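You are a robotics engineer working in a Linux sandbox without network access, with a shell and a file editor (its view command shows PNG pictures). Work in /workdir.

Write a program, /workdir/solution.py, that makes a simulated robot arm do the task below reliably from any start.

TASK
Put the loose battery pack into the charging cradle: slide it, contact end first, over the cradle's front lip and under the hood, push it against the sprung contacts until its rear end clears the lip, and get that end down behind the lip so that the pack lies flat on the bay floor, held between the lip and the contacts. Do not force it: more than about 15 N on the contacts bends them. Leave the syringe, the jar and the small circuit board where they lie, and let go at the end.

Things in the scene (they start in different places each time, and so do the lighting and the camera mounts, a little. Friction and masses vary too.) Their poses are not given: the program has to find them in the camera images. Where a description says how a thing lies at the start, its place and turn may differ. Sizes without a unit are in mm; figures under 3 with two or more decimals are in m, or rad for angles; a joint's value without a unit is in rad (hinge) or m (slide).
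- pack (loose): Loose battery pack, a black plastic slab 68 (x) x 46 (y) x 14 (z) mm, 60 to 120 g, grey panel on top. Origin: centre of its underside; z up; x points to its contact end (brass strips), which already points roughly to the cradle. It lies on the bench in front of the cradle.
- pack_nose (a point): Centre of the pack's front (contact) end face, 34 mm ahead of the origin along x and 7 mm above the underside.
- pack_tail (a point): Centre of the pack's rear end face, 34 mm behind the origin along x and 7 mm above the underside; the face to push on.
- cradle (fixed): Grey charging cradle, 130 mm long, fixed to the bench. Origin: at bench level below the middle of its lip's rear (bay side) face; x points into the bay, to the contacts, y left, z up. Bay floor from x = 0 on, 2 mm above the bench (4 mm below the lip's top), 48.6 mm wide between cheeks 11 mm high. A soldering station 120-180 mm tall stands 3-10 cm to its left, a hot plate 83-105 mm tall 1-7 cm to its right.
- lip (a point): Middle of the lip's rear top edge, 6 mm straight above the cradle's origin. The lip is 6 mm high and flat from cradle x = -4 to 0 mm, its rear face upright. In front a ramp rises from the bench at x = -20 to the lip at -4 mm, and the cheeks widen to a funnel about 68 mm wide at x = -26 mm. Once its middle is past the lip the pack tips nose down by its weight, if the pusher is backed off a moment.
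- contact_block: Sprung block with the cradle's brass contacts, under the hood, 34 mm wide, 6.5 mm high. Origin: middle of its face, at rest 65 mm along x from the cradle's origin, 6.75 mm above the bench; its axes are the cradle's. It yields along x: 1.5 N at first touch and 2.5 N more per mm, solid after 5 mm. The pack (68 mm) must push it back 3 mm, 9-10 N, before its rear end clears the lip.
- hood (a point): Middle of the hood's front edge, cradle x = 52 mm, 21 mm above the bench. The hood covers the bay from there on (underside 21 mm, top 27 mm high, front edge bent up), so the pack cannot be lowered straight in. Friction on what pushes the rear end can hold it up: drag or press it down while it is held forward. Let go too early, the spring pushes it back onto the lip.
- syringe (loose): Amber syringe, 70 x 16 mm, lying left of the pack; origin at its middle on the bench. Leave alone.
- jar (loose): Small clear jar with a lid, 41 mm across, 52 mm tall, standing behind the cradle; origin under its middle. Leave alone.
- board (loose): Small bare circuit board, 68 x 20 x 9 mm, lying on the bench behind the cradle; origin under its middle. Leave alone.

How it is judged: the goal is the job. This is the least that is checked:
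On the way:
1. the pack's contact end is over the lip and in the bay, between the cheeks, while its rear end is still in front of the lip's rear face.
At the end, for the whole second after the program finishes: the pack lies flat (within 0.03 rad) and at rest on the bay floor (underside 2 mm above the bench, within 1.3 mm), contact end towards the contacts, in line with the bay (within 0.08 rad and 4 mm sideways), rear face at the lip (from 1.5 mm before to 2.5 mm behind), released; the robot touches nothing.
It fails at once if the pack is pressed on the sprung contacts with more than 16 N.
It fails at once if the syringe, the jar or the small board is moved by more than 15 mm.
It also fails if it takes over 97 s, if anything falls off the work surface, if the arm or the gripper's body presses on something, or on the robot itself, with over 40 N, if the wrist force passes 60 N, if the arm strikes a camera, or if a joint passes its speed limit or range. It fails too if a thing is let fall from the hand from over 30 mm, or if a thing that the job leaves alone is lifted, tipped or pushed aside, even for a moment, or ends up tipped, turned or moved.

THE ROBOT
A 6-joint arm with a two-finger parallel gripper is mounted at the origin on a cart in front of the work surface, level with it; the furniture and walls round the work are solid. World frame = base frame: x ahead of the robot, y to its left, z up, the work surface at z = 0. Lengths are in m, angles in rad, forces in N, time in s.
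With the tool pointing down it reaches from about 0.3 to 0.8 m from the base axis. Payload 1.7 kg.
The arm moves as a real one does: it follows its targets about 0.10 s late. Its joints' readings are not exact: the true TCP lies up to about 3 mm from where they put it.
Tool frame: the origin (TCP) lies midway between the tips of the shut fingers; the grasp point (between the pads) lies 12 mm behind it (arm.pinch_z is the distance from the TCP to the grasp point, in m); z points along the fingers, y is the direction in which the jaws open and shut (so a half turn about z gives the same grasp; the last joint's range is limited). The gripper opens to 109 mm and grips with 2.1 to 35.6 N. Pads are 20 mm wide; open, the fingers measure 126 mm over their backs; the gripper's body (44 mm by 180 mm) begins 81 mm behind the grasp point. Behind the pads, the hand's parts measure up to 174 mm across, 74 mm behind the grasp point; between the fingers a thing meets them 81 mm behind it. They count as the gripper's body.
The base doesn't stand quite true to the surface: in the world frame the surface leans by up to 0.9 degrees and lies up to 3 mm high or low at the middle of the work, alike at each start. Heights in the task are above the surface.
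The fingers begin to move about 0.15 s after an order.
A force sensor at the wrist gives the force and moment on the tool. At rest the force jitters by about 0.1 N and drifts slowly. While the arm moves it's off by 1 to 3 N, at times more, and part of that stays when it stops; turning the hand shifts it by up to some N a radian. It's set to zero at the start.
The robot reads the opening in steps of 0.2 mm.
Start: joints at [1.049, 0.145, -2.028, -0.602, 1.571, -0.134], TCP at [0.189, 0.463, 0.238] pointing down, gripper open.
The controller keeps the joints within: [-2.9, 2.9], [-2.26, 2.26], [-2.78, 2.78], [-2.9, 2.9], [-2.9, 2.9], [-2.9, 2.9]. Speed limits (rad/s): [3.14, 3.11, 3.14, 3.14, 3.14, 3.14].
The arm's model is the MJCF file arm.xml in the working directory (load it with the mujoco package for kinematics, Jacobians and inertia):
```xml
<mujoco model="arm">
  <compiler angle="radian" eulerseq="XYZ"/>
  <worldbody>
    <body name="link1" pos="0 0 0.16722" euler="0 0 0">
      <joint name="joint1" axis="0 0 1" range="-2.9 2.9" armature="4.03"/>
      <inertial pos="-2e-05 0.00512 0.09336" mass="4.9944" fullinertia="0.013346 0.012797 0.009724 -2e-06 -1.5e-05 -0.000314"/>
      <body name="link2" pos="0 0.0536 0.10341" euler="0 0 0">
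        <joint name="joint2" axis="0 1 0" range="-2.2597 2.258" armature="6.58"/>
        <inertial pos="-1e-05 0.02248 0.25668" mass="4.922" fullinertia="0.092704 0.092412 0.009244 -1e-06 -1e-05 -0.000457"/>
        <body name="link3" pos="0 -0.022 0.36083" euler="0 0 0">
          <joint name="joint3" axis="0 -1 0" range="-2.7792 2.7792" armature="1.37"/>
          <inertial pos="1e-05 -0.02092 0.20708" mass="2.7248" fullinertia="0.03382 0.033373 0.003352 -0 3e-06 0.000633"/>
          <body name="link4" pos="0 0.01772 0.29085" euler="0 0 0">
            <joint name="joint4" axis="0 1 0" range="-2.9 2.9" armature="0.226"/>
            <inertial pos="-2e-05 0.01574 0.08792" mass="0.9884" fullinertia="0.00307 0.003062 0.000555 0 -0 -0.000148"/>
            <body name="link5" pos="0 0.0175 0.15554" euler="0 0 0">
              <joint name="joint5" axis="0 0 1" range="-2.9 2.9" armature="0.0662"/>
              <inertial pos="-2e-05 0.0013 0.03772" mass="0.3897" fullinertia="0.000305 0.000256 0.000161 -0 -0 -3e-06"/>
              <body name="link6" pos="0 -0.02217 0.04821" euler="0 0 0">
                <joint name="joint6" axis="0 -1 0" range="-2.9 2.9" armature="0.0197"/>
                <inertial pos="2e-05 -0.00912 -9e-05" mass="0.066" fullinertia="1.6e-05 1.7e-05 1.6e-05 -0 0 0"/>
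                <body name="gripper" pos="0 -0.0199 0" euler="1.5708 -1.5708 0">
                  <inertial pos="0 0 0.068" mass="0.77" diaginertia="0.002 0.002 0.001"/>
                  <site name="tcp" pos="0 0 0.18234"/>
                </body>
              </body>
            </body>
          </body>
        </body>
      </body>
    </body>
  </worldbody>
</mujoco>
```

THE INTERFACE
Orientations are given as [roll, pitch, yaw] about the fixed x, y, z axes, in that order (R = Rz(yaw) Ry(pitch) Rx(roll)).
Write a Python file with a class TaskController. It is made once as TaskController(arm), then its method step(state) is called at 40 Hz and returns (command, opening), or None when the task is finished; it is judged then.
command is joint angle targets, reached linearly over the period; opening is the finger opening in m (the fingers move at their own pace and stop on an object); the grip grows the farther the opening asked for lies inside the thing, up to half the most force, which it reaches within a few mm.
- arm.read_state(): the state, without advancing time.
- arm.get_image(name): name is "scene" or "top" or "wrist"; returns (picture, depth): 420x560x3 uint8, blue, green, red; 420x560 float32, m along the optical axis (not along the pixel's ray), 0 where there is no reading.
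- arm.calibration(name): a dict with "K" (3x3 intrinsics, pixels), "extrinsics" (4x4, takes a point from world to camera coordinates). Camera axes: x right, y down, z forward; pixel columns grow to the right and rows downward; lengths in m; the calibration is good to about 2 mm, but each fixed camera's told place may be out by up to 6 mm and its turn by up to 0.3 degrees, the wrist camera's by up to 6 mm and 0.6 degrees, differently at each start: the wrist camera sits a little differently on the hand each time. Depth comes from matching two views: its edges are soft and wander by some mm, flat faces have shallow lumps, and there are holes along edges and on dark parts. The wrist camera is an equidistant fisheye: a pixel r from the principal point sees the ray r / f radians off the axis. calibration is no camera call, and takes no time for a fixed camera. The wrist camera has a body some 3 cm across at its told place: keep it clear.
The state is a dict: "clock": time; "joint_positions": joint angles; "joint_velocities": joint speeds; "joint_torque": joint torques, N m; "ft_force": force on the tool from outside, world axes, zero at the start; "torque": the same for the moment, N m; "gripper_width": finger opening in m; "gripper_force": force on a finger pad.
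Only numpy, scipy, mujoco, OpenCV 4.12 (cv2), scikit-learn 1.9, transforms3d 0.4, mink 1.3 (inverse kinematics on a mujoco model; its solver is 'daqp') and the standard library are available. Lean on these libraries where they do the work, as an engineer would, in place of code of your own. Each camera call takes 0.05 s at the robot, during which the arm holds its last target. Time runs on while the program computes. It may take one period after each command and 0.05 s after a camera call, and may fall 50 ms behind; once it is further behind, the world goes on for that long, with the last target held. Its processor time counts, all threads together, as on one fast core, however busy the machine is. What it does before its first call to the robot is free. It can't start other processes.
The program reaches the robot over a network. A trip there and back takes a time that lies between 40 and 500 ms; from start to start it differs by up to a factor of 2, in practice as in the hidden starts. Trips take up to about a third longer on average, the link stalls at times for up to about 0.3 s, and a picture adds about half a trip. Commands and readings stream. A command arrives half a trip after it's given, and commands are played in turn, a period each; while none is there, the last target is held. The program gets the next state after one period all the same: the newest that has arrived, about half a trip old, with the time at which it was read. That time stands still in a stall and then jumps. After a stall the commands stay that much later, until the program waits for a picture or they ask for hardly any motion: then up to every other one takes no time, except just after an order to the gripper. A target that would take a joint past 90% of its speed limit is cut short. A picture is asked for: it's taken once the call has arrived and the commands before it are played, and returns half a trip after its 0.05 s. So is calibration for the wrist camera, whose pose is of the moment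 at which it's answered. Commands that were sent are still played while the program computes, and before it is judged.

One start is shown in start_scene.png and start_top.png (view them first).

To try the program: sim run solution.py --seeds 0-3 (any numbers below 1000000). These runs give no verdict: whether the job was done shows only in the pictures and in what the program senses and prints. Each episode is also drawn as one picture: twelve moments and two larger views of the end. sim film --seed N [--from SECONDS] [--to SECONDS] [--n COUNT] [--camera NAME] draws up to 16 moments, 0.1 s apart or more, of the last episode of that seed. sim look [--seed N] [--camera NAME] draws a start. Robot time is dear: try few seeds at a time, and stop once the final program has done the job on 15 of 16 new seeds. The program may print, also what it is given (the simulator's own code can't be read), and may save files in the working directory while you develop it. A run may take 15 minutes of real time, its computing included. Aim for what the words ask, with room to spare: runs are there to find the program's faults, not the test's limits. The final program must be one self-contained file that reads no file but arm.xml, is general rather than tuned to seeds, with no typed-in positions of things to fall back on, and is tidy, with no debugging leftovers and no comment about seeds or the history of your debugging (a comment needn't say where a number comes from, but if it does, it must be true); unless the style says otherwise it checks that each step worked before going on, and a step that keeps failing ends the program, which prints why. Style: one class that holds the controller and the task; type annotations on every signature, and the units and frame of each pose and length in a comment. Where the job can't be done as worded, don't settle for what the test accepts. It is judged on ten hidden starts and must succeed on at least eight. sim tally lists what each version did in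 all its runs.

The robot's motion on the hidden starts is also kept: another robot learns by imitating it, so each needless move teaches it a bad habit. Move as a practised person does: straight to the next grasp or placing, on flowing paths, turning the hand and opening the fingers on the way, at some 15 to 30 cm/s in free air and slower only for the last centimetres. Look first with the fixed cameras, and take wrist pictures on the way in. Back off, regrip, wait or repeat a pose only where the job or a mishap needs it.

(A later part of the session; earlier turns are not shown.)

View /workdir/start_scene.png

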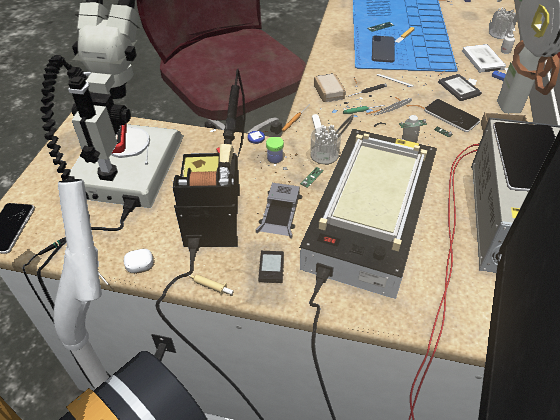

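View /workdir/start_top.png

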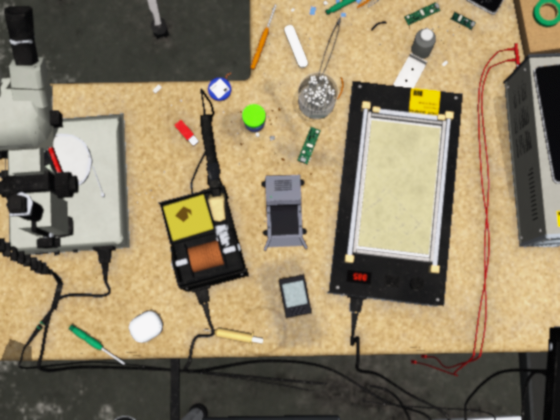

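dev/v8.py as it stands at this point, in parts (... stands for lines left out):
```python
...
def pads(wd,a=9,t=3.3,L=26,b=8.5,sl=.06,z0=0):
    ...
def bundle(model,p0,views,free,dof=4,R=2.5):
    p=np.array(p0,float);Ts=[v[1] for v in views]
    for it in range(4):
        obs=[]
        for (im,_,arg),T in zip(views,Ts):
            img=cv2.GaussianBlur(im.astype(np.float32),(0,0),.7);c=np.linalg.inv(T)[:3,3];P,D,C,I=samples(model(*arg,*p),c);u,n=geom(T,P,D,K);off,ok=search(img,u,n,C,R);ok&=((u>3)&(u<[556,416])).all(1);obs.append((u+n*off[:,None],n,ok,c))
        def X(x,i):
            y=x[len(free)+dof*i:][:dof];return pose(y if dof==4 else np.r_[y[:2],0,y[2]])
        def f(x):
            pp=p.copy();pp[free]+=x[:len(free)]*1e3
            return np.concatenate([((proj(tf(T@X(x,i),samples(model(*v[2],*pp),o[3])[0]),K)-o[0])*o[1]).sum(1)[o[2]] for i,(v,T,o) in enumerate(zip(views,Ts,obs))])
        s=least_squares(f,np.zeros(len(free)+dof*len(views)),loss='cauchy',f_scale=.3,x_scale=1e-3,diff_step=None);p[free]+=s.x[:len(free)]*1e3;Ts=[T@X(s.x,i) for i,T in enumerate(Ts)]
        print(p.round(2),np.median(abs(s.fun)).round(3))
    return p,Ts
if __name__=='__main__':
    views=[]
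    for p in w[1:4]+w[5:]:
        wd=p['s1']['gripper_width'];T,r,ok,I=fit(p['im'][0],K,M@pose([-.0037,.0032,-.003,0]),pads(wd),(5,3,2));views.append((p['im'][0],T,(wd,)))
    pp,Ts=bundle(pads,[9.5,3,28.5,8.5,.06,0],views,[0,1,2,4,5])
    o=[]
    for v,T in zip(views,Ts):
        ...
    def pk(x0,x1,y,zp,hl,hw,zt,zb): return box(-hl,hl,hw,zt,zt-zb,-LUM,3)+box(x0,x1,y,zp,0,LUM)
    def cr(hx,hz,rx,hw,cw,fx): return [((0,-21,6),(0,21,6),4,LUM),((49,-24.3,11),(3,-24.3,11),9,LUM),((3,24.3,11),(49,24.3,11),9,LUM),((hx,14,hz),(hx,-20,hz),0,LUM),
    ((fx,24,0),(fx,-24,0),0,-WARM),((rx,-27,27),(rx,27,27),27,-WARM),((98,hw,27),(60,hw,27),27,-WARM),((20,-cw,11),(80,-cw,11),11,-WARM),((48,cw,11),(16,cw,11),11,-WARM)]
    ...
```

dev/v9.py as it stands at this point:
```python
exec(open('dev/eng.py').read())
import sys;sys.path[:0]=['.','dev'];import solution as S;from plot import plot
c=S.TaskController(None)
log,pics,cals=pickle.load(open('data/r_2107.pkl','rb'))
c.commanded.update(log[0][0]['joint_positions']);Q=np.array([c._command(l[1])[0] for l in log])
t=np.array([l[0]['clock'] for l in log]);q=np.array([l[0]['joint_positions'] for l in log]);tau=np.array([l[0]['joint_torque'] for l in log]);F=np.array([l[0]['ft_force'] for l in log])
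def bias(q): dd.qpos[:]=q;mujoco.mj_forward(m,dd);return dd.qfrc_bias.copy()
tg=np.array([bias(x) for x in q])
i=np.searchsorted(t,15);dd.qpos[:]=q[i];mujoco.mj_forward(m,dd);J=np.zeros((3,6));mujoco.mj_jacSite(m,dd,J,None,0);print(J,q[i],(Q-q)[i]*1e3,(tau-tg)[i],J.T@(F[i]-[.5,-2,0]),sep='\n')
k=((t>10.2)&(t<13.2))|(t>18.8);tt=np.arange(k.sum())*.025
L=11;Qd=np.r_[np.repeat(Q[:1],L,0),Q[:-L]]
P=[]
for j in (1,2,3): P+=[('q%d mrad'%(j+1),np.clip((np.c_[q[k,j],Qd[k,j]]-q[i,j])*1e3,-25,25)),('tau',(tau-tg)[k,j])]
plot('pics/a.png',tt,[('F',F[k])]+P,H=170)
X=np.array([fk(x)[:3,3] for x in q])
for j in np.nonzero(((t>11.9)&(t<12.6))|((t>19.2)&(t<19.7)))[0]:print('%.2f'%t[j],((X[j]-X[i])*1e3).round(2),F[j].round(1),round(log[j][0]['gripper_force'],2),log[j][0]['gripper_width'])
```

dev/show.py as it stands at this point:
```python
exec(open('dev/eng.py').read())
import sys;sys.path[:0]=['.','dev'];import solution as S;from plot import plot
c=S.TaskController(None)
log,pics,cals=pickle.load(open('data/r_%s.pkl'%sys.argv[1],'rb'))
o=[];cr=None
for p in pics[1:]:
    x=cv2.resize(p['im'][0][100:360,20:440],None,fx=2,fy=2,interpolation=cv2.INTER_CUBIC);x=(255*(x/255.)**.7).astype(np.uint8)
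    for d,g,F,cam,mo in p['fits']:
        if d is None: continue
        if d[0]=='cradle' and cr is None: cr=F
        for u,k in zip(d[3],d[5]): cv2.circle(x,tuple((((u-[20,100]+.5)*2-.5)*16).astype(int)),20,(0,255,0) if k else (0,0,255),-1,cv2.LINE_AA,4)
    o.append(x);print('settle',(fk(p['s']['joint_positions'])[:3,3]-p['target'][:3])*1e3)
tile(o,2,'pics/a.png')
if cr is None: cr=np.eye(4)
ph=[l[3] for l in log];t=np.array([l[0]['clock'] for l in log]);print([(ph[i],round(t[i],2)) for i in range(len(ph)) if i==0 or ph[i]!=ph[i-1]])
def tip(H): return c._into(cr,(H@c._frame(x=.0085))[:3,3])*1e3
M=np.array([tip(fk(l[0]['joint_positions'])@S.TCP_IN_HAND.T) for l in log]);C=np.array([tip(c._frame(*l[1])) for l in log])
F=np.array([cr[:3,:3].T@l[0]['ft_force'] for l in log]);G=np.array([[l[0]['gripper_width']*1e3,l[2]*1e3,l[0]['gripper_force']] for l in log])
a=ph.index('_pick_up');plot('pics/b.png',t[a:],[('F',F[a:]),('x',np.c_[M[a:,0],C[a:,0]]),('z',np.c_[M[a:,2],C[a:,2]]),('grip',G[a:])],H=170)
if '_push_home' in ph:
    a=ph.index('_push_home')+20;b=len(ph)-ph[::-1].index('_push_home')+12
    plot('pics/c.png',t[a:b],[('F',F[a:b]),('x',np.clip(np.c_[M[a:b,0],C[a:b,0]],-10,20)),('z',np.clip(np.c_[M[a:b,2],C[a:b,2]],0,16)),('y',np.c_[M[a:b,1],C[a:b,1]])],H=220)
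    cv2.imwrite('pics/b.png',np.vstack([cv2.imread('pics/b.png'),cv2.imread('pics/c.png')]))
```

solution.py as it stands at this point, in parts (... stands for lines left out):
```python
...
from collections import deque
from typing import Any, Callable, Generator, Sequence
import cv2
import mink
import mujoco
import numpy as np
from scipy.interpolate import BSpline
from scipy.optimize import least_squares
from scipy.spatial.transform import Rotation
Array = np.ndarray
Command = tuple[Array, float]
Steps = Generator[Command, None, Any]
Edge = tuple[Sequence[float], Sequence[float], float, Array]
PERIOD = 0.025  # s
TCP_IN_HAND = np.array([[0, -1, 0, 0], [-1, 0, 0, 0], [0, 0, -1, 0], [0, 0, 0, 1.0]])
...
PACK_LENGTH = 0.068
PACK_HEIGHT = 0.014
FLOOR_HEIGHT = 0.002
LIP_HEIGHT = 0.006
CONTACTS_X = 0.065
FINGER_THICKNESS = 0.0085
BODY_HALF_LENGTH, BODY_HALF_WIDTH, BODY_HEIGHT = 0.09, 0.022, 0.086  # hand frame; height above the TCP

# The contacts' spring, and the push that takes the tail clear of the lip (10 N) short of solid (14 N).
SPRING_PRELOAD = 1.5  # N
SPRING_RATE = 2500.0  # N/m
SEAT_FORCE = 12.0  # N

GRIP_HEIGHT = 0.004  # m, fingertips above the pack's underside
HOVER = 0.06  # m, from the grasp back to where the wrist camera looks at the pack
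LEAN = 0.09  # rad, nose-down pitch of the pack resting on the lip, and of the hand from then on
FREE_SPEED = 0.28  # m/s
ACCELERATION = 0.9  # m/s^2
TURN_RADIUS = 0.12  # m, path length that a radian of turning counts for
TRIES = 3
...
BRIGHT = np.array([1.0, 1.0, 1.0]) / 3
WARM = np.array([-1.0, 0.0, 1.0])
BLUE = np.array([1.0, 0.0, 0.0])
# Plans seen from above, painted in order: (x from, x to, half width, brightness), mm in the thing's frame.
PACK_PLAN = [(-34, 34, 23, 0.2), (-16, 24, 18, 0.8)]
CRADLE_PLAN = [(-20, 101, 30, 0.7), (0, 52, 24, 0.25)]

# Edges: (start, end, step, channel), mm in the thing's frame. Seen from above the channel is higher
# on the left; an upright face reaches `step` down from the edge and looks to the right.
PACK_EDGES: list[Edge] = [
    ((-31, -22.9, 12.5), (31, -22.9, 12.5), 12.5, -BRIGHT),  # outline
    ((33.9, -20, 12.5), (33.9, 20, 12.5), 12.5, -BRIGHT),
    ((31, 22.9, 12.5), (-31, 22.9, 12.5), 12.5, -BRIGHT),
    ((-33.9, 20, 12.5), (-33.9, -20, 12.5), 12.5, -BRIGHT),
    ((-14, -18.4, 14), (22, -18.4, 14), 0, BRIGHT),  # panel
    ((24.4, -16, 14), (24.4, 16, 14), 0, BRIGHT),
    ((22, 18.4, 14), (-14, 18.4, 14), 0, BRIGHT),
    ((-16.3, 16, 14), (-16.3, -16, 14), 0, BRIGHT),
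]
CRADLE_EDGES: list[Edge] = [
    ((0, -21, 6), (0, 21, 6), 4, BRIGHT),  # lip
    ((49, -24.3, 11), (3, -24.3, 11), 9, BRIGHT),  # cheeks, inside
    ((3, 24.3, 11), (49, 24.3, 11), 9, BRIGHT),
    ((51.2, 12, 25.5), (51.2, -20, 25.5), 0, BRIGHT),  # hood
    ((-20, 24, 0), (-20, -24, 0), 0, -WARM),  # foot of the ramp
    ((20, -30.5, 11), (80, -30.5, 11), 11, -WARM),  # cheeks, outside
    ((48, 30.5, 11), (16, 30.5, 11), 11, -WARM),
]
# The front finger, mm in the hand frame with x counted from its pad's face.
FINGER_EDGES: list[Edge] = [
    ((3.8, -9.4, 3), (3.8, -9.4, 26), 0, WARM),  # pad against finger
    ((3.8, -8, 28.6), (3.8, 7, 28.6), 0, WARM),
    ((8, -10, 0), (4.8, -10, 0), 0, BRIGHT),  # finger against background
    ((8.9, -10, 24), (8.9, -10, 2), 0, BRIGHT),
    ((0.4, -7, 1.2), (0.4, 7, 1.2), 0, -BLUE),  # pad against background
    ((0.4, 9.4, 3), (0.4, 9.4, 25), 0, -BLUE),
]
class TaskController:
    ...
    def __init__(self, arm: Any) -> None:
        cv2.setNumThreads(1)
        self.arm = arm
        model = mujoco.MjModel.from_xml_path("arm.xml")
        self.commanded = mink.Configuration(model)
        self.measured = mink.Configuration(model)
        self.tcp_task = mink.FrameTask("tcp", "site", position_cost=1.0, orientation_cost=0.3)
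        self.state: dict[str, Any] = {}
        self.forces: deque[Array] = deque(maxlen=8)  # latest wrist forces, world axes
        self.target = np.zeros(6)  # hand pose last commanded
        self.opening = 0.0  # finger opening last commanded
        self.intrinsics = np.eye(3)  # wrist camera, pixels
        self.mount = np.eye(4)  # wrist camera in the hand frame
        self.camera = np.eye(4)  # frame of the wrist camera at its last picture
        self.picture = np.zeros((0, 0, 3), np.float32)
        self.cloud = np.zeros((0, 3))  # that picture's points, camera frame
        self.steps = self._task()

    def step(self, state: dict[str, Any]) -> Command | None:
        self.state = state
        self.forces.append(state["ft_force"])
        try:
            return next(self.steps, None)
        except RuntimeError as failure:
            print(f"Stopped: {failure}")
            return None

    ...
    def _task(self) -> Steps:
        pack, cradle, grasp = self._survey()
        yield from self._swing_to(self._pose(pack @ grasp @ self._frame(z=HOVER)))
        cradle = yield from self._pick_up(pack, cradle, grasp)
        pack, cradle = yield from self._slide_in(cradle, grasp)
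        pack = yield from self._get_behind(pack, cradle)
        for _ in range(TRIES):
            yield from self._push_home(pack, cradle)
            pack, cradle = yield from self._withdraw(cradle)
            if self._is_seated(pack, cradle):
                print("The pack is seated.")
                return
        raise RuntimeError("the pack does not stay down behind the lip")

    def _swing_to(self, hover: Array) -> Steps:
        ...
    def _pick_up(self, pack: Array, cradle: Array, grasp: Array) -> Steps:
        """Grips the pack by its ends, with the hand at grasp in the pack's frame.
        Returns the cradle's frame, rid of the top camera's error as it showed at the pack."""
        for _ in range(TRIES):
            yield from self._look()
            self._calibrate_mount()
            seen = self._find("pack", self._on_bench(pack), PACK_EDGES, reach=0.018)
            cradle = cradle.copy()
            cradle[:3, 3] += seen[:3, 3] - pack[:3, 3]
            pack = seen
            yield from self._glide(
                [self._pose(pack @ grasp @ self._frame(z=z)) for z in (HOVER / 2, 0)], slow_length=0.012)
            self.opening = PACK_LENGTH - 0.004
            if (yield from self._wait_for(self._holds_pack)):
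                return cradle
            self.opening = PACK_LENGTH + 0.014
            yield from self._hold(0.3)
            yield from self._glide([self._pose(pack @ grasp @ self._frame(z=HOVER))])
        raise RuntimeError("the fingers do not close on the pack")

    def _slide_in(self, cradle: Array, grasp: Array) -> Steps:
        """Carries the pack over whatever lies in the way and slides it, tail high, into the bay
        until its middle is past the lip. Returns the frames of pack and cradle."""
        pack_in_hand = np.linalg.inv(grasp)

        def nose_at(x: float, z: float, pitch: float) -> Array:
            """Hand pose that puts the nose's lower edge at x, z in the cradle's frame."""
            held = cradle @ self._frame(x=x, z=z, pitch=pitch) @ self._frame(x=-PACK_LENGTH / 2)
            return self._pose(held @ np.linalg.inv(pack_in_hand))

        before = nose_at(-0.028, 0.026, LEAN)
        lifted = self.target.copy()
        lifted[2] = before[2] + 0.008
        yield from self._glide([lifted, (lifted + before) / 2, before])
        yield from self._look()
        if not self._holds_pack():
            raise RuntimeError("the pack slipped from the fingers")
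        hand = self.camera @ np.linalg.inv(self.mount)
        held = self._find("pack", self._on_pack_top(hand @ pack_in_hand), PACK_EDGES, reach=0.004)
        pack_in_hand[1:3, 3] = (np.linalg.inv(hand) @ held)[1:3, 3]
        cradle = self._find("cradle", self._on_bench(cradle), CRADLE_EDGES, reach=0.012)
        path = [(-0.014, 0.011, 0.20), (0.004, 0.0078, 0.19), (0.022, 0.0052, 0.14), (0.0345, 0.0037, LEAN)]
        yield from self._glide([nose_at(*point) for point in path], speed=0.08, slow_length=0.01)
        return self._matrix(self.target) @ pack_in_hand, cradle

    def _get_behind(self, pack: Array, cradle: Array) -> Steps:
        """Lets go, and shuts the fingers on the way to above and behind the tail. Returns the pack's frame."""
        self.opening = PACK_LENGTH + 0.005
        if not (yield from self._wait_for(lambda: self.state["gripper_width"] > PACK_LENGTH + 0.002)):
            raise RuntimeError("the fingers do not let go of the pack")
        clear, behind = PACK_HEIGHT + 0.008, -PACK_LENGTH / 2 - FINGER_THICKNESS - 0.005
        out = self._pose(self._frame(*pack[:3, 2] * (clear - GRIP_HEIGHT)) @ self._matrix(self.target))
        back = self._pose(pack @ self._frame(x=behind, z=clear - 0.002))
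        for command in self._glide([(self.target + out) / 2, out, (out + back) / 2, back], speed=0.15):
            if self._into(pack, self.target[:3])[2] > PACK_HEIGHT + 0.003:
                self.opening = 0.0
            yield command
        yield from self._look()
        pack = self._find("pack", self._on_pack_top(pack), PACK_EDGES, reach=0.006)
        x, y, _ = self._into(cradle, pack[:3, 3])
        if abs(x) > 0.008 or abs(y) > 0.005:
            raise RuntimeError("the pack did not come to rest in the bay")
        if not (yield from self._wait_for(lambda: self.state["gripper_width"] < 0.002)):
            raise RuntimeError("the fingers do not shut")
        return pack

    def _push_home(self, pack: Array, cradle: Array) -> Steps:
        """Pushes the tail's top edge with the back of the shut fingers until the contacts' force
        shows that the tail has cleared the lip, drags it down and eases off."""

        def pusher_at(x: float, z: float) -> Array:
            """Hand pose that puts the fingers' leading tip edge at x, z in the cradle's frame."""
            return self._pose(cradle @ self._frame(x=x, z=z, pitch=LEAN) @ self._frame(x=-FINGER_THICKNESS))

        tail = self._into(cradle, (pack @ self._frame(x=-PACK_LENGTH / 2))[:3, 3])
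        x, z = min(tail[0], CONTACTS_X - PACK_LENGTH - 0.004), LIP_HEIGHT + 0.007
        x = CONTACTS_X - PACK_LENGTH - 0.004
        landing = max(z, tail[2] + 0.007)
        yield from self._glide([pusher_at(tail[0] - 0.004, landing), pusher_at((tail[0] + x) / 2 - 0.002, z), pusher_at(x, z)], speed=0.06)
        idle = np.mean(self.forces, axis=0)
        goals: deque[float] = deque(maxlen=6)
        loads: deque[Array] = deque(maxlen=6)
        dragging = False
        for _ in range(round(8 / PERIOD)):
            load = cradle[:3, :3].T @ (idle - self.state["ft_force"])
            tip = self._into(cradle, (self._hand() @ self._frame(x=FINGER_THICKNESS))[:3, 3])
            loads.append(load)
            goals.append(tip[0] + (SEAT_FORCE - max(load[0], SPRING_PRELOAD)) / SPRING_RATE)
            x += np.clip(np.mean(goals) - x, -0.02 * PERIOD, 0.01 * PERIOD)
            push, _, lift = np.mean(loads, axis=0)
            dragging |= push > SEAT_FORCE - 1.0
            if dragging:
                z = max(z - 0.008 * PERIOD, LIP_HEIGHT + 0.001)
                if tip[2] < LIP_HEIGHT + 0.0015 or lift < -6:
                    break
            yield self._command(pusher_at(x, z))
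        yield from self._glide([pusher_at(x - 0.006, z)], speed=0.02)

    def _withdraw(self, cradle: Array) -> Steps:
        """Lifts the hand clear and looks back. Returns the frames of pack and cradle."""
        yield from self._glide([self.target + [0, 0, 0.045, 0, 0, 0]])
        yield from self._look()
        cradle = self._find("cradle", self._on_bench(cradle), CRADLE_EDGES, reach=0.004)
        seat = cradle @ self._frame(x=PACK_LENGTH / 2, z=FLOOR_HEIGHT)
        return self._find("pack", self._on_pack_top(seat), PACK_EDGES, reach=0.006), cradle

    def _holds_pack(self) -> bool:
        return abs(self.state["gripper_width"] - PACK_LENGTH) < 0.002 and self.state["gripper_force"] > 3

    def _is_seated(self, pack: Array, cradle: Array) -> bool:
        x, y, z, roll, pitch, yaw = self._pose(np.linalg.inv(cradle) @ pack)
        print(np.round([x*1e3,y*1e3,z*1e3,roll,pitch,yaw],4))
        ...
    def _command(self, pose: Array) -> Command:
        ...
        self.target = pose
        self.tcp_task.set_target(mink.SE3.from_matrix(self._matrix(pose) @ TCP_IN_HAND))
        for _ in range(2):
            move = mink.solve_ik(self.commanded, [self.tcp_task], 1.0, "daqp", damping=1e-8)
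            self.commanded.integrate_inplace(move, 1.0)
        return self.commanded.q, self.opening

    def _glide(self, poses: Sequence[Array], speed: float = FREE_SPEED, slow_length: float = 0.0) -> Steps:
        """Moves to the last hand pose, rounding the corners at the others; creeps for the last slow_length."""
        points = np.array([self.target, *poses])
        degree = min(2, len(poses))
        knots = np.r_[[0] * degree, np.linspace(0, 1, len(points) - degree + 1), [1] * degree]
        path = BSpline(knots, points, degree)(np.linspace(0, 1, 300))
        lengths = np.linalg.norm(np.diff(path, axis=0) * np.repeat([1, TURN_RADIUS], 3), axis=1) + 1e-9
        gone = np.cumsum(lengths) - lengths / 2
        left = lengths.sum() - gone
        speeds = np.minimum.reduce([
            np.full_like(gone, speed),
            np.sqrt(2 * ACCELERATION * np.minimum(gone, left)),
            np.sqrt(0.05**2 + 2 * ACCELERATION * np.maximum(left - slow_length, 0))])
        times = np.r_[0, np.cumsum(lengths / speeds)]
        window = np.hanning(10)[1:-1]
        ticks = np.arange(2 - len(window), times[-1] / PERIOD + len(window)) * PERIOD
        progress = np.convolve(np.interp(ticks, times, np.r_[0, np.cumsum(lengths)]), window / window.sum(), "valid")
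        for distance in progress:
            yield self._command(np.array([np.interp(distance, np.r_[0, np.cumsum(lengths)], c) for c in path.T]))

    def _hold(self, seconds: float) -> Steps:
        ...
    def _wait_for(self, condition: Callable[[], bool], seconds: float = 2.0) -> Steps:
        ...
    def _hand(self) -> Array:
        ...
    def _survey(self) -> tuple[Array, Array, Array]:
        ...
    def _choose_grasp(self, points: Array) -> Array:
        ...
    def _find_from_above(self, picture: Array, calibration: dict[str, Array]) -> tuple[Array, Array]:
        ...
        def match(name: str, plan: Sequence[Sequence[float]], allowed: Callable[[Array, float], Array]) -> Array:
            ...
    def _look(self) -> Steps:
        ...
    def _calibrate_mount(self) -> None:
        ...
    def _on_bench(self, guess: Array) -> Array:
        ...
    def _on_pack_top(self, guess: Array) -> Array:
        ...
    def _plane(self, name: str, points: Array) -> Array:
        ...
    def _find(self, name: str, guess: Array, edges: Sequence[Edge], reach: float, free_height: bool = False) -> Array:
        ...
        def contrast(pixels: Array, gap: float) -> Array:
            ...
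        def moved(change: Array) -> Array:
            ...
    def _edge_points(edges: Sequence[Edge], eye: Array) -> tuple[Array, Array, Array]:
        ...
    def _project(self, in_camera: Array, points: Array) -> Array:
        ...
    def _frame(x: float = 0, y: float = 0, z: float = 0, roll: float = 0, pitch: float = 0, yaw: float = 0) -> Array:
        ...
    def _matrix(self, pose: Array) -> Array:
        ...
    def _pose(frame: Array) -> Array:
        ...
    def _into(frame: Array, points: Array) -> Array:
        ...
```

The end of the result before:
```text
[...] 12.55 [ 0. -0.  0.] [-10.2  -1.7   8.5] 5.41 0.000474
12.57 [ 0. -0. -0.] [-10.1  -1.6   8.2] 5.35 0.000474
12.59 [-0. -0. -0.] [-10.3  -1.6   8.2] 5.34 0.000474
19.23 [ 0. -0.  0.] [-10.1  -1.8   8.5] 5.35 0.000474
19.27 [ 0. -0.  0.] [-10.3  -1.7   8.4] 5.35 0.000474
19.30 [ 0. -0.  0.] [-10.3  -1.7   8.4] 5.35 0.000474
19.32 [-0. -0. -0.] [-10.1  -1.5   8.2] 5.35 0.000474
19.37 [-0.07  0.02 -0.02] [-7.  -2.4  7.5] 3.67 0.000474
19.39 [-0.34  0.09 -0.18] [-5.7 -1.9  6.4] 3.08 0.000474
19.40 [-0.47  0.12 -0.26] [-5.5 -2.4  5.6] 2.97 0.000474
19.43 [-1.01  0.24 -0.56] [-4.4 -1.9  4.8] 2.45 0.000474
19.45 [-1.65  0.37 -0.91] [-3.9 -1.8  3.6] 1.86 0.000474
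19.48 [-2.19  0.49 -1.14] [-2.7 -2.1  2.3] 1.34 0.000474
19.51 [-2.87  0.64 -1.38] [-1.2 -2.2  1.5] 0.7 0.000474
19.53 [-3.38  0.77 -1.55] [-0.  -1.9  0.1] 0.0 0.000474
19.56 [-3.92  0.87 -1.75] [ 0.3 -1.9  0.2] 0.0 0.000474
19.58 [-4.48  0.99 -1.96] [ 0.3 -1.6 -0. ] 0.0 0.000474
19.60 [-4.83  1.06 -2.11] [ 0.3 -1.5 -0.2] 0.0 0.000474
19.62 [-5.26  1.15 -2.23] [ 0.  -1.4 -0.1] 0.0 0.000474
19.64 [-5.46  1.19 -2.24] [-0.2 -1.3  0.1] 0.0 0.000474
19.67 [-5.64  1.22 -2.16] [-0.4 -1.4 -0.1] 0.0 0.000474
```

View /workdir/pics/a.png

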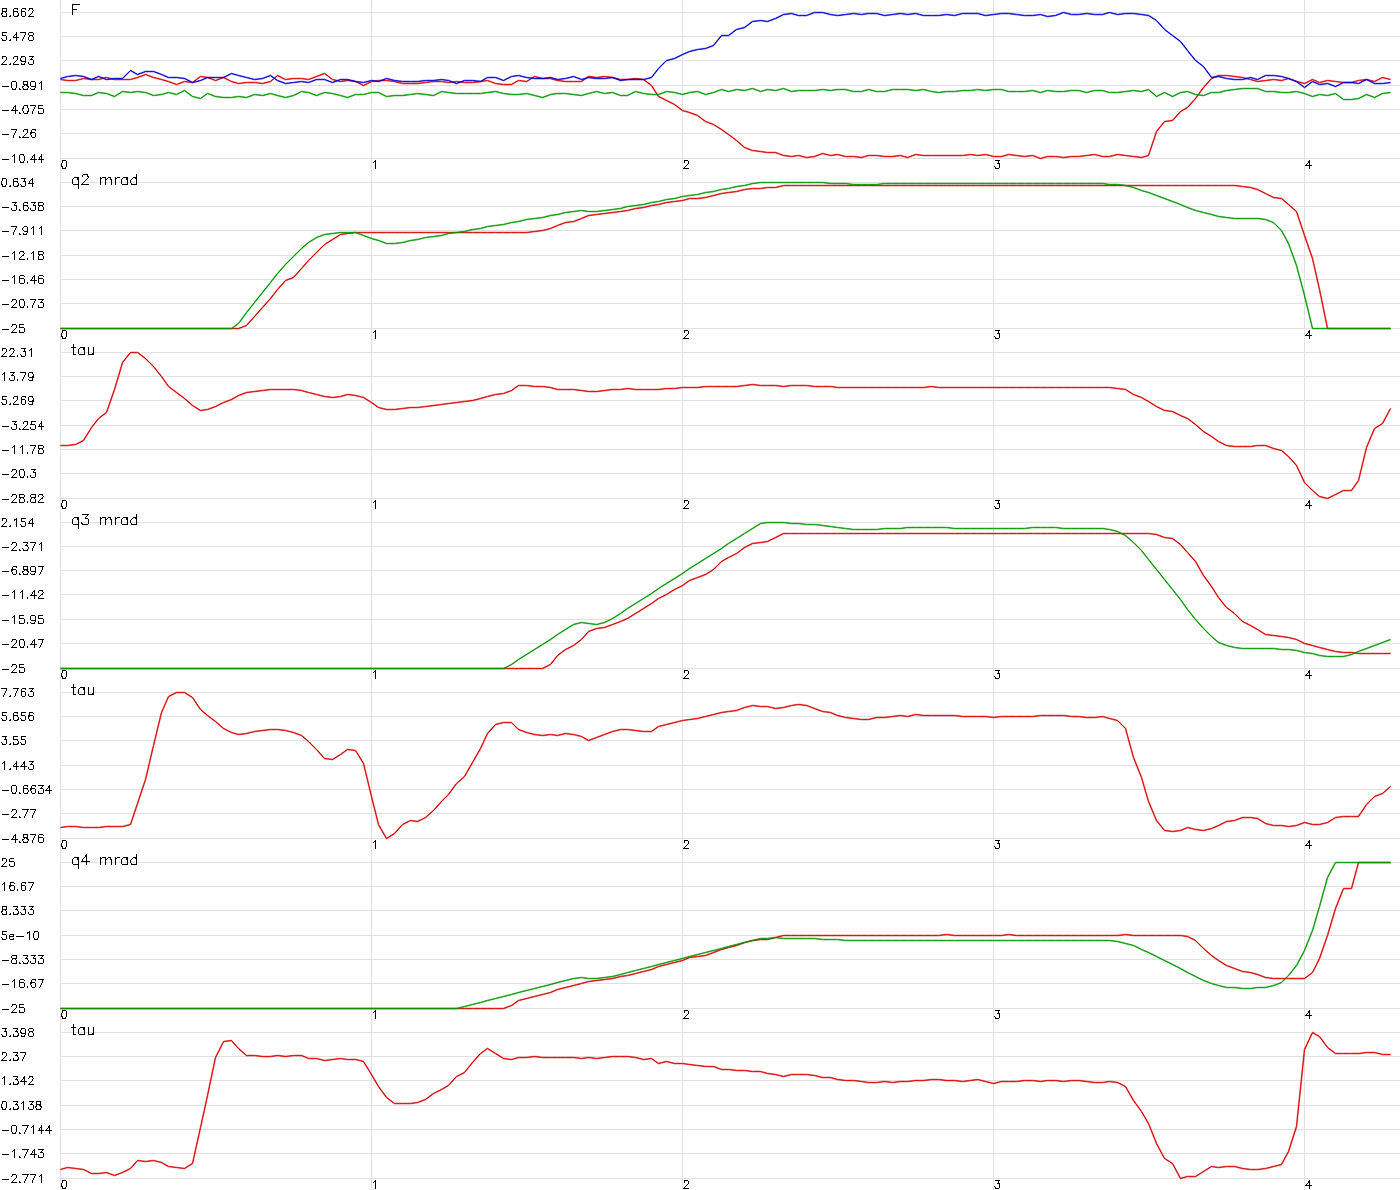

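```bash
cd /workdir; cat > dev/v10.py <<'E'
exec(open('dev/v8.py').read().split("if __name__")[0])
def pads2(wd,a,t,L,b,i0,z0,a2):
    h=wd*500;E=[]
    for s in (1,-1):
        e=[((a,s*(h+t),-3),(a,s*(h+t),-L+2),WARM),((a-1,s*(h+t),-L),(-a+2,s*(h+t),-L),WARM),
           ((10,s*(h+b-1),0),(10,s*(h+t+1),0),LUM),((10,s*(h+b),-24),(10,s*(h+b),-2),LUM),
           ((a-2,s*(h+i0),z0),(-a+2,s*(h+i0),z0),-BLUE),((-a2,s*(h+i0),-2),(-a2,s*(h+i0),-L+3),-BLUE)]
        E+=[(p,q,0,-c*s) for p,q,c in e]
    return E
# one mount for all views of seed 0, whatever the opening
V=[(p['im'][0],p['s1']['gripper_width']) for p in w[1:4]+w[5:]]
lg,pc,_=pickle.load(open('data/r_2107.pkl','rb'));V+=[(p['im'][0],p['s']['gripper_width']) for p in pc[1:2]]
p=np.array([9.4,3.4,28.6,8.5,0,-1.2,9.4]);x=np.array([-.004,.0028,-.0015,-.005])
for it in range(5):
    obs=[]
    for im,wd in V:
        img=cv2.GaussianBlur(im.astype(np.float32),(0,0),.7);T=M@pose(x);P,D,C,I=samples(pads2(wd,*p),np.zeros(3));u,n=geom(T,P,D,K);off,ok=search(img,u,n,C,3);obs.append((u+n*off[:,None],n,ok))
    f=lambda y:np.concatenate([((proj(tf(M@pose(y[:4]*1e-3),samples(pads2(wd,*y[4:]),np.zeros(3))[0]),K)-o[0])*o[1]).sum(1)[o[2]] for (im,wd),o in zip(V,obs)])
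    s=least_squares(f,np.r_[x*1e3,p],loss='cauchy',f_scale=.3);x=s.x[:4]*1e-3;p=s.x[4:];print(s.x,np.median(abs(s.fun)))
for (im,wd),o in zip(V,obs):
    r=((proj(tf(M@pose(x),samples(pads2(wd,*p),np.zeros(3))[0]),K)-o[0])*o[1]).sum(1);print(wd,np.array([np.median(r[I==i]) for i in range(12)]).round(2))
for q in pc[1:]:
    for d,*_ in q['fits']:
        if d[0]=='pack': print(np.median(d[6].reshape(8,12),1).round(2))
E
python dev/v10.py
```

```text
array([[-0.0015,  1.    ,  0.0009, -0.0228],
       [-0.9557, -0.0011, -0.2943,  0.0321],
       [-0.2943, -0.0013,  0.9557,  0.1793],
       [ 0.    ,  0.    ,  0.    ,  1.    ]])
[-3.5575  3.0077 -2.6439 -5.3815  9.5936  2.9379 28.6954  8.1    -2.0886 -4.6111  6.5374] 0.16812492289236805
[-3.6567  2.9842 -2.4317 -5.1784  9.6252  2.9859 28.7981  8.1503 -2.8214 -6.1707  5.4575] 0.14959668193368023
[-3.6593  2.9793 -2.4275 -5.2108  9.599   3.0009 28.7643  8.153  -2.711  -6.0361  5.5832] 0.16628013869583308
[-3.6293  2.9896 -2.4875 -5.2761  9.612   2.9776 28.7677  8.14   -3.6403 -7.9616  4.3394] 0.16084484474495353
[-3.637   2.9825 -2.4726 -5.2176  9.6147  2.9869 28.7525  8.138  -3.7634 -8.329   4.0981] 0.16904315974088044
0.10878299999999999 [ 0.13  0.06 -0.09  0.26  0.18  1.36  0.11  0.1   0.09 -0.07  0.24  0.14]
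0.10878299999999999 [ 0.14  0.06  0.15 -0.19  1.65  1.2   0.13  0.09  0.17 -0.07 -2.82 -3.45]
0.068019 [-0.   -0.21  0.21  0.13 -2.43  0.06 -0.13 -0.27  0.07  0.07 -3.1  -1.63]
0.10878299999999999 [ 0.15  0.04  0.18 -0.25  1.16  1.    0.12  0.09  0.05 -0.08 -3.72 -3.52]
0.08200199999999999 [-0.01 -0.13  0.06 -0.03 -1.75 -0.63 -0.08 -0.2   0.11  0.03 -1.88 -3.83]
[-0.87 -0.16 -0.3  -0.25 -0.24 -0.25 -0.18 -0.17]
[-1.18 -0.28  0.02 -0.32 -0.02 -0.5  -0.29 -0.14]
[-0.96  0.   -0.27 -0.71 -0.17 -0.23 -0.44 -0.07]
[-1.26  0.   -0.26 -0.28 -0.24  0.   -0.24  0.06]
```

```bash
cd /workdir; sed -i 's/-BLUE/BLUE/g' dev/v10.py; python dev/v10.py | sed -n 5,14p
```

```text
[-3.8272  2.9057 -2.076  -5.9667  9.5371  3.1506 28.7602  8.2981 -0.1803 -2.0552  8.2388] 0.15925840368535246
[-3.8716  2.8956 -1.9803 -5.88    9.5665  3.1653 28.8344  8.3147 -0.1594 -2.0662  8.2517] 0.14737380289930796
[-3.8532  2.9045 -2.0107 -5.8535  9.5826  3.1468 28.8269  8.3054 -0.1768 -2.0891  8.2351] 0.14967042556188614
[-3.8683  2.8982 -1.9954 -5.8293  9.5448  3.1648 28.8015  8.3157 -0.1656 -2.0677  8.242 ] 0.15246335465852562
[-3.8711  2.9026 -1.9791 -5.81    9.6068  3.1499 28.8488  8.3118 -0.1716 -2.1106  8.2359] 0.1532783349462187
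0.10878299999999999 [ 0.13 -0.   -0.13  0.37  0.21  0.07  0.11  0.05  0.04 -0.11  1.8   2.83]
0.10878299999999999 [ 0.13 -0.01  0.08 -0.22  0.23 -0.01  0.12  0.04  0.13 -0.11  0.12 -0.04]
0.068019 [ 0.06 -0.11  0.15  0.06 -0.07 -0.3  -0.33 -0.42  0.03  0.16  0.02 -0.13]
0.10878299999999999 [ 0.16 -0.04  0.14 -0.18  0.22 -0.    0.11  0.04 -0.01 -0.12  0.14 -0.06]
0.08200199999999999 [ 0.03 -0.1  -0.01 -0.03 -0.02 -0.23 -0.04 -0.3   0.07  0.07  0.04  0.05]
```

```bash
cd /workdir; python - <<'E'
s=open('solution.py').read()
def rep(a,b):
    global s
    assert s.count(a)==1,a
    s=s.replace(a,b)
def between(a,b,new):
    global s
    i=s.index(a);j=s.index(b,i);s=s[:i]+new+s[j:]
between("    ((3.8, -9.4, 3)","]\n\n\nclass",'''    ((3.15, -9.6, 3), (3.15, -9.6, 26), 0, WARM),  # pad against finger
    ((3.15, -8, 28.8), (3.15, 7, 28.8), 0, WARM),
    ((7.3, -10, 0), (4.2, -10, 0), 0, BRIGHT),  # finger against background
    ((8.3, -10, 24), (8.3, -10, 2), 0, BRIGHT),
    ((-0.15, -7, 2.1), (-0.15, 7, 2.1), 0, BLUE),  # pad against background
    ((-0.15, 8.25, 3), (-0.15, 8.25, 25), 0, BLUE),
''')
s=s.replace("12.5), 12.5, -BRIGHT","12.5), 11.3, -BRIGHT")
between("# The contacts' spring","GRIP_HEIGHT",'''# The contacts' spring. The tail clears the lip at 10 N, and the spring is solid at 14 N.
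SPRING_PRELOAD = 1.5  # N
SPRING_RATE = 2500.0  # N/m
SEAT_FORCE = 11.0  # N
ARM_GIVE = 0.00016  # m/N, how far the hand stays behind its target under a push
LIP_FRICTION = 0.2

''')
rep('''        for _ in range(TRIES):
            yield from self._push_home(pack, cradle)
            pack, cradle = yield from self._withdraw(cradle)
''','''        for attempt in range(TRIES):
            yield from self._push_home(pack, cradle, maybe_latched=attempt > 0)
            pack, cradle = yield from self._withdraw(cradle)
''')
between("    def _push_home","    def _holds_pack",'''    def _push_home(self, pack: Array, cradle: Array, maybe_latched: bool) -> Steps:
        """Pushes the tail with the back of the shut fingers until the contacts' force shows
        that it has cleared the lip, and drags it down."""

        def pusher_at(x: float, z: float, pitch: float = LEAN) -> Array:
            """Hand pose that puts the fingers' leading tip edge at x, z in the cradle's frame."""
            return self._pose(cradle @ self._frame(x=x, z=z, pitch=pitch) @ self._frame(x=-FINGER_THICKNESS))

        tail = self._into(cradle, (pack @ self._frame(x=-PACK_LENGTH / 2))[:3, 3])
        start, z = CONTACTS_X - PACK_LENGTH - 0.004, LIP_HEIGHT + 0.0065
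        landing = min(tail[0] - 0.005, start - 0.002)
        path = [(landing, max(z, tail[2] + 0.007)), ((landing + start) / 2, z), (start, z)]
        yield from self._glide([pusher_at(*point) for point in path], speed=0.06 if self.target[2] < 0.04 else 0.15)

        # The readings are late, so each is turned into the target that would give the seating force,
        # which does not depend on when it was read. The fingers climb as they go, or the wrist's
        # give would wedge the tail down on the lip and its friction would hide the spring's force.
        first_touch = SEAT_FORCE - 2.0 if maybe_latched else SPRING_PRELOAD
        idle = deque([self.state["ft_force"]], maxlen=12)
        loads, goals = deque([0.0], maxlen=4), deque(maxlen=6)
        x = start
        while np.mean(loads) < SEAT_FORCE - 0.3:
            tip = self._into(cradle, (self._hand() @ self._frame(x=FINGER_THICKNESS))[:3, 3])
            if tip[0] < start + 0.0005:
                idle.append(self.state["ft_force"])
            ahead, _, up = (np.mean(idle, axis=0) - self.state["ft_force"]) @ cradle[:3, :3]
            loads.append(ahead - LIP_FRICTION * max(-up, 0))
            goals.append(tip[0] + (SEAT_FORCE - max(loads[-1], first_touch)) / SPRING_RATE + SEAT_FORCE * ARM_GIVE)
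            advance = PERIOD * np.clip((max(np.mean(goals), 0) - x) / 0.1, 0.001, 0.012)
            x, z = x + advance, z + 0.35 * advance
            if x > 0.009:
                raise RuntimeError("the pack does not meet the contacts")
            yield self._command(pusher_at(x, z))
        if tip[0] < CONTACTS_X - PACK_LENGTH - 0.001:
            raise RuntimeError("the pack is stuck short of the contacts")

        # Pitching a little on the way down keeps all joints turning one way; one that reversed would stick.
        drop = z - (LIP_HEIGHT + 0.0035)
        yield from self._glide([pusher_at(x, z - drop, LEAN + 2.0 * drop)], speed=0.015)

    def _withdraw(self, cradle: Array) -> Steps:
        """Eases off the tail, lifts the hand clear and looks back. Returns the frames of pack and cradle."""
        path = [(-0.005, 0.001), (-0.008, 0.004), (-0.008, 0.03), (-0.008, 0.04)]
        poses = [self.target + np.r_[cradle[:3, :3] @ [x, 0, z], 0, 0, 0] for x, z in path]
        yield from self._glide(poses, slow_first=0.005)
        yield from self._look()
        cradle = self._on_bench(cradle)
        seat = cradle @ self._frame(x=PACK_LENGTH / 2, z=FLOOR_HEIGHT)
        return self._find("pack", self._on_pack_top(seat), PACK_EDGES, reach=0.006), cradle

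''')
rep('''    def _glide(self, poses: Sequence[Array], speed: float = FREE_SPEED, slow_length: float = 0.0) -> Steps:
        """Moves to the last hand pose, rounding the corners at the others; creeps for the last slow_length."""''','''    def _glide(self, poses: Sequence[Array], speed: float = FREE_SPEED,
               slow_first: float = 0.0, slow_last: float = 0.0) -> Steps:
        """Moves to the last hand pose, rounding the corners at the others, at up to speed (m/s)
        and slowly over the first slow_first and the last slow_last of the way."""''')
rep('''            np.sqrt(0.05**2 + 2 * ACCELERATION * np.maximum(left - slow_length, 0))])''','''            np.sqrt(0.02**2 + 2 * ACCELERATION * np.maximum(gone - slow_first, 0)),
            np.sqrt(0.04**2 + 2 * ACCELERATION * np.maximum(left - slow_last, 0))])''')
s=s.replace("slow_length=","slow_last=")
rep("        self.forces: deque[Array] = deque(maxlen=8)  # latest wrist forces, world axes\n","")
rep('        self.forces.append(state["ft_force"])\n','')
rep("(0.0345, 0.0037, LEAN)","(0.0345, 0.004, LEAN)")
open('solution.py','w').write(s)
E
sed -i "s/plot('pics\/c.png',t\[a:b\],\[('F',F\[a:b\])/plot('pics\/c.png',t[a:b],[('F',np.c_[F[a:b],-2*G[a:b,2]])/; s/::-1\].index('_push_home')+12/::-1].index('_push_home')+35/; s/(ph\[i\],round(t\[i\],2))/(ph[i],float(round(t[i],2)))/" dev/show.py
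sim run dev/run.py --seeds 0 | tee /tmp/o; python dev/show.py $(grep saved /tmp/o | awk '{print $2}')
```

View /workdir/pics/a.png

View /workdir/pics/b.png

```text
seed 0: ran (17.11 s, 0.28 s of it while the program computed)
  peaks (forces smoothed over 0.04 s; joint_speed as a share of its limit): {'wrist_N': 40.72, 'joint_speed': 0.51}
  printed:
    room 0.06169468706191964 0.0
    4.45 fingers sup 0.99 change [-2.9  3.9  5.9  1.9] pose [428.1 -37.2  67.2  -1.2  -3.  125.4] cpu 0.030
    4.45 pack    sup 1.00 change [-2.1  1.2 17.9] pose [427.7 -39.   -0.7  -2.5 -12.8 137.9] cpu 0.016
    7.17 pack    sup 0.99 change [ 0.  -0.1 -2.3] pose [ 485.6  -36.5   29.1    1.9   91.8 -122. ] cpu 0.004
    7.17 cradle  sup 0.83 change [-1.1 -0.3 12. ] pose [ 545.5  -43.3   -2.4   -2.    -5.8 -108. ] cpu 0.008
    10.09 pack    sup 0.77 change [-0.2 -1.4 -3.6] pose [ 545.3  -44.8    4.8   -5.3  112.9 -111.9] cpu 0.008
    15.72 pack    sup 0.55 change [-0.3  1.   7. ] pose [ 5.792e+02 -4.600e+01 -5.000e-01  1.800e+00 -1.080e+01 -1.010e+02] cpu 0.008
    [ 3.38058e+01  1.00410e+00  2.05690e+00  3.80000e-03 -5.90000e-03
      7.00000e-03]
    The pack is seated.
    saved 2107
seed 0 drawn, picture: /workdir/pics/film_7_0.png
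1 run
settle [ 1.5004 -0.7115  1.3681]
settle [ 0.5109 -0.6602  1.0932]
settle [1.1082 0.6189 0.3821]
settle [0.896  0.3563 0.454 ]
[('_swing_to', 0.0), ('_pick_up', 4.04), ('_slide_in', 5.95), ('_get_behind', 8.45), ('_push_home', 9.71), ('_withdraw', 14.47), ('', 15.38)]
```

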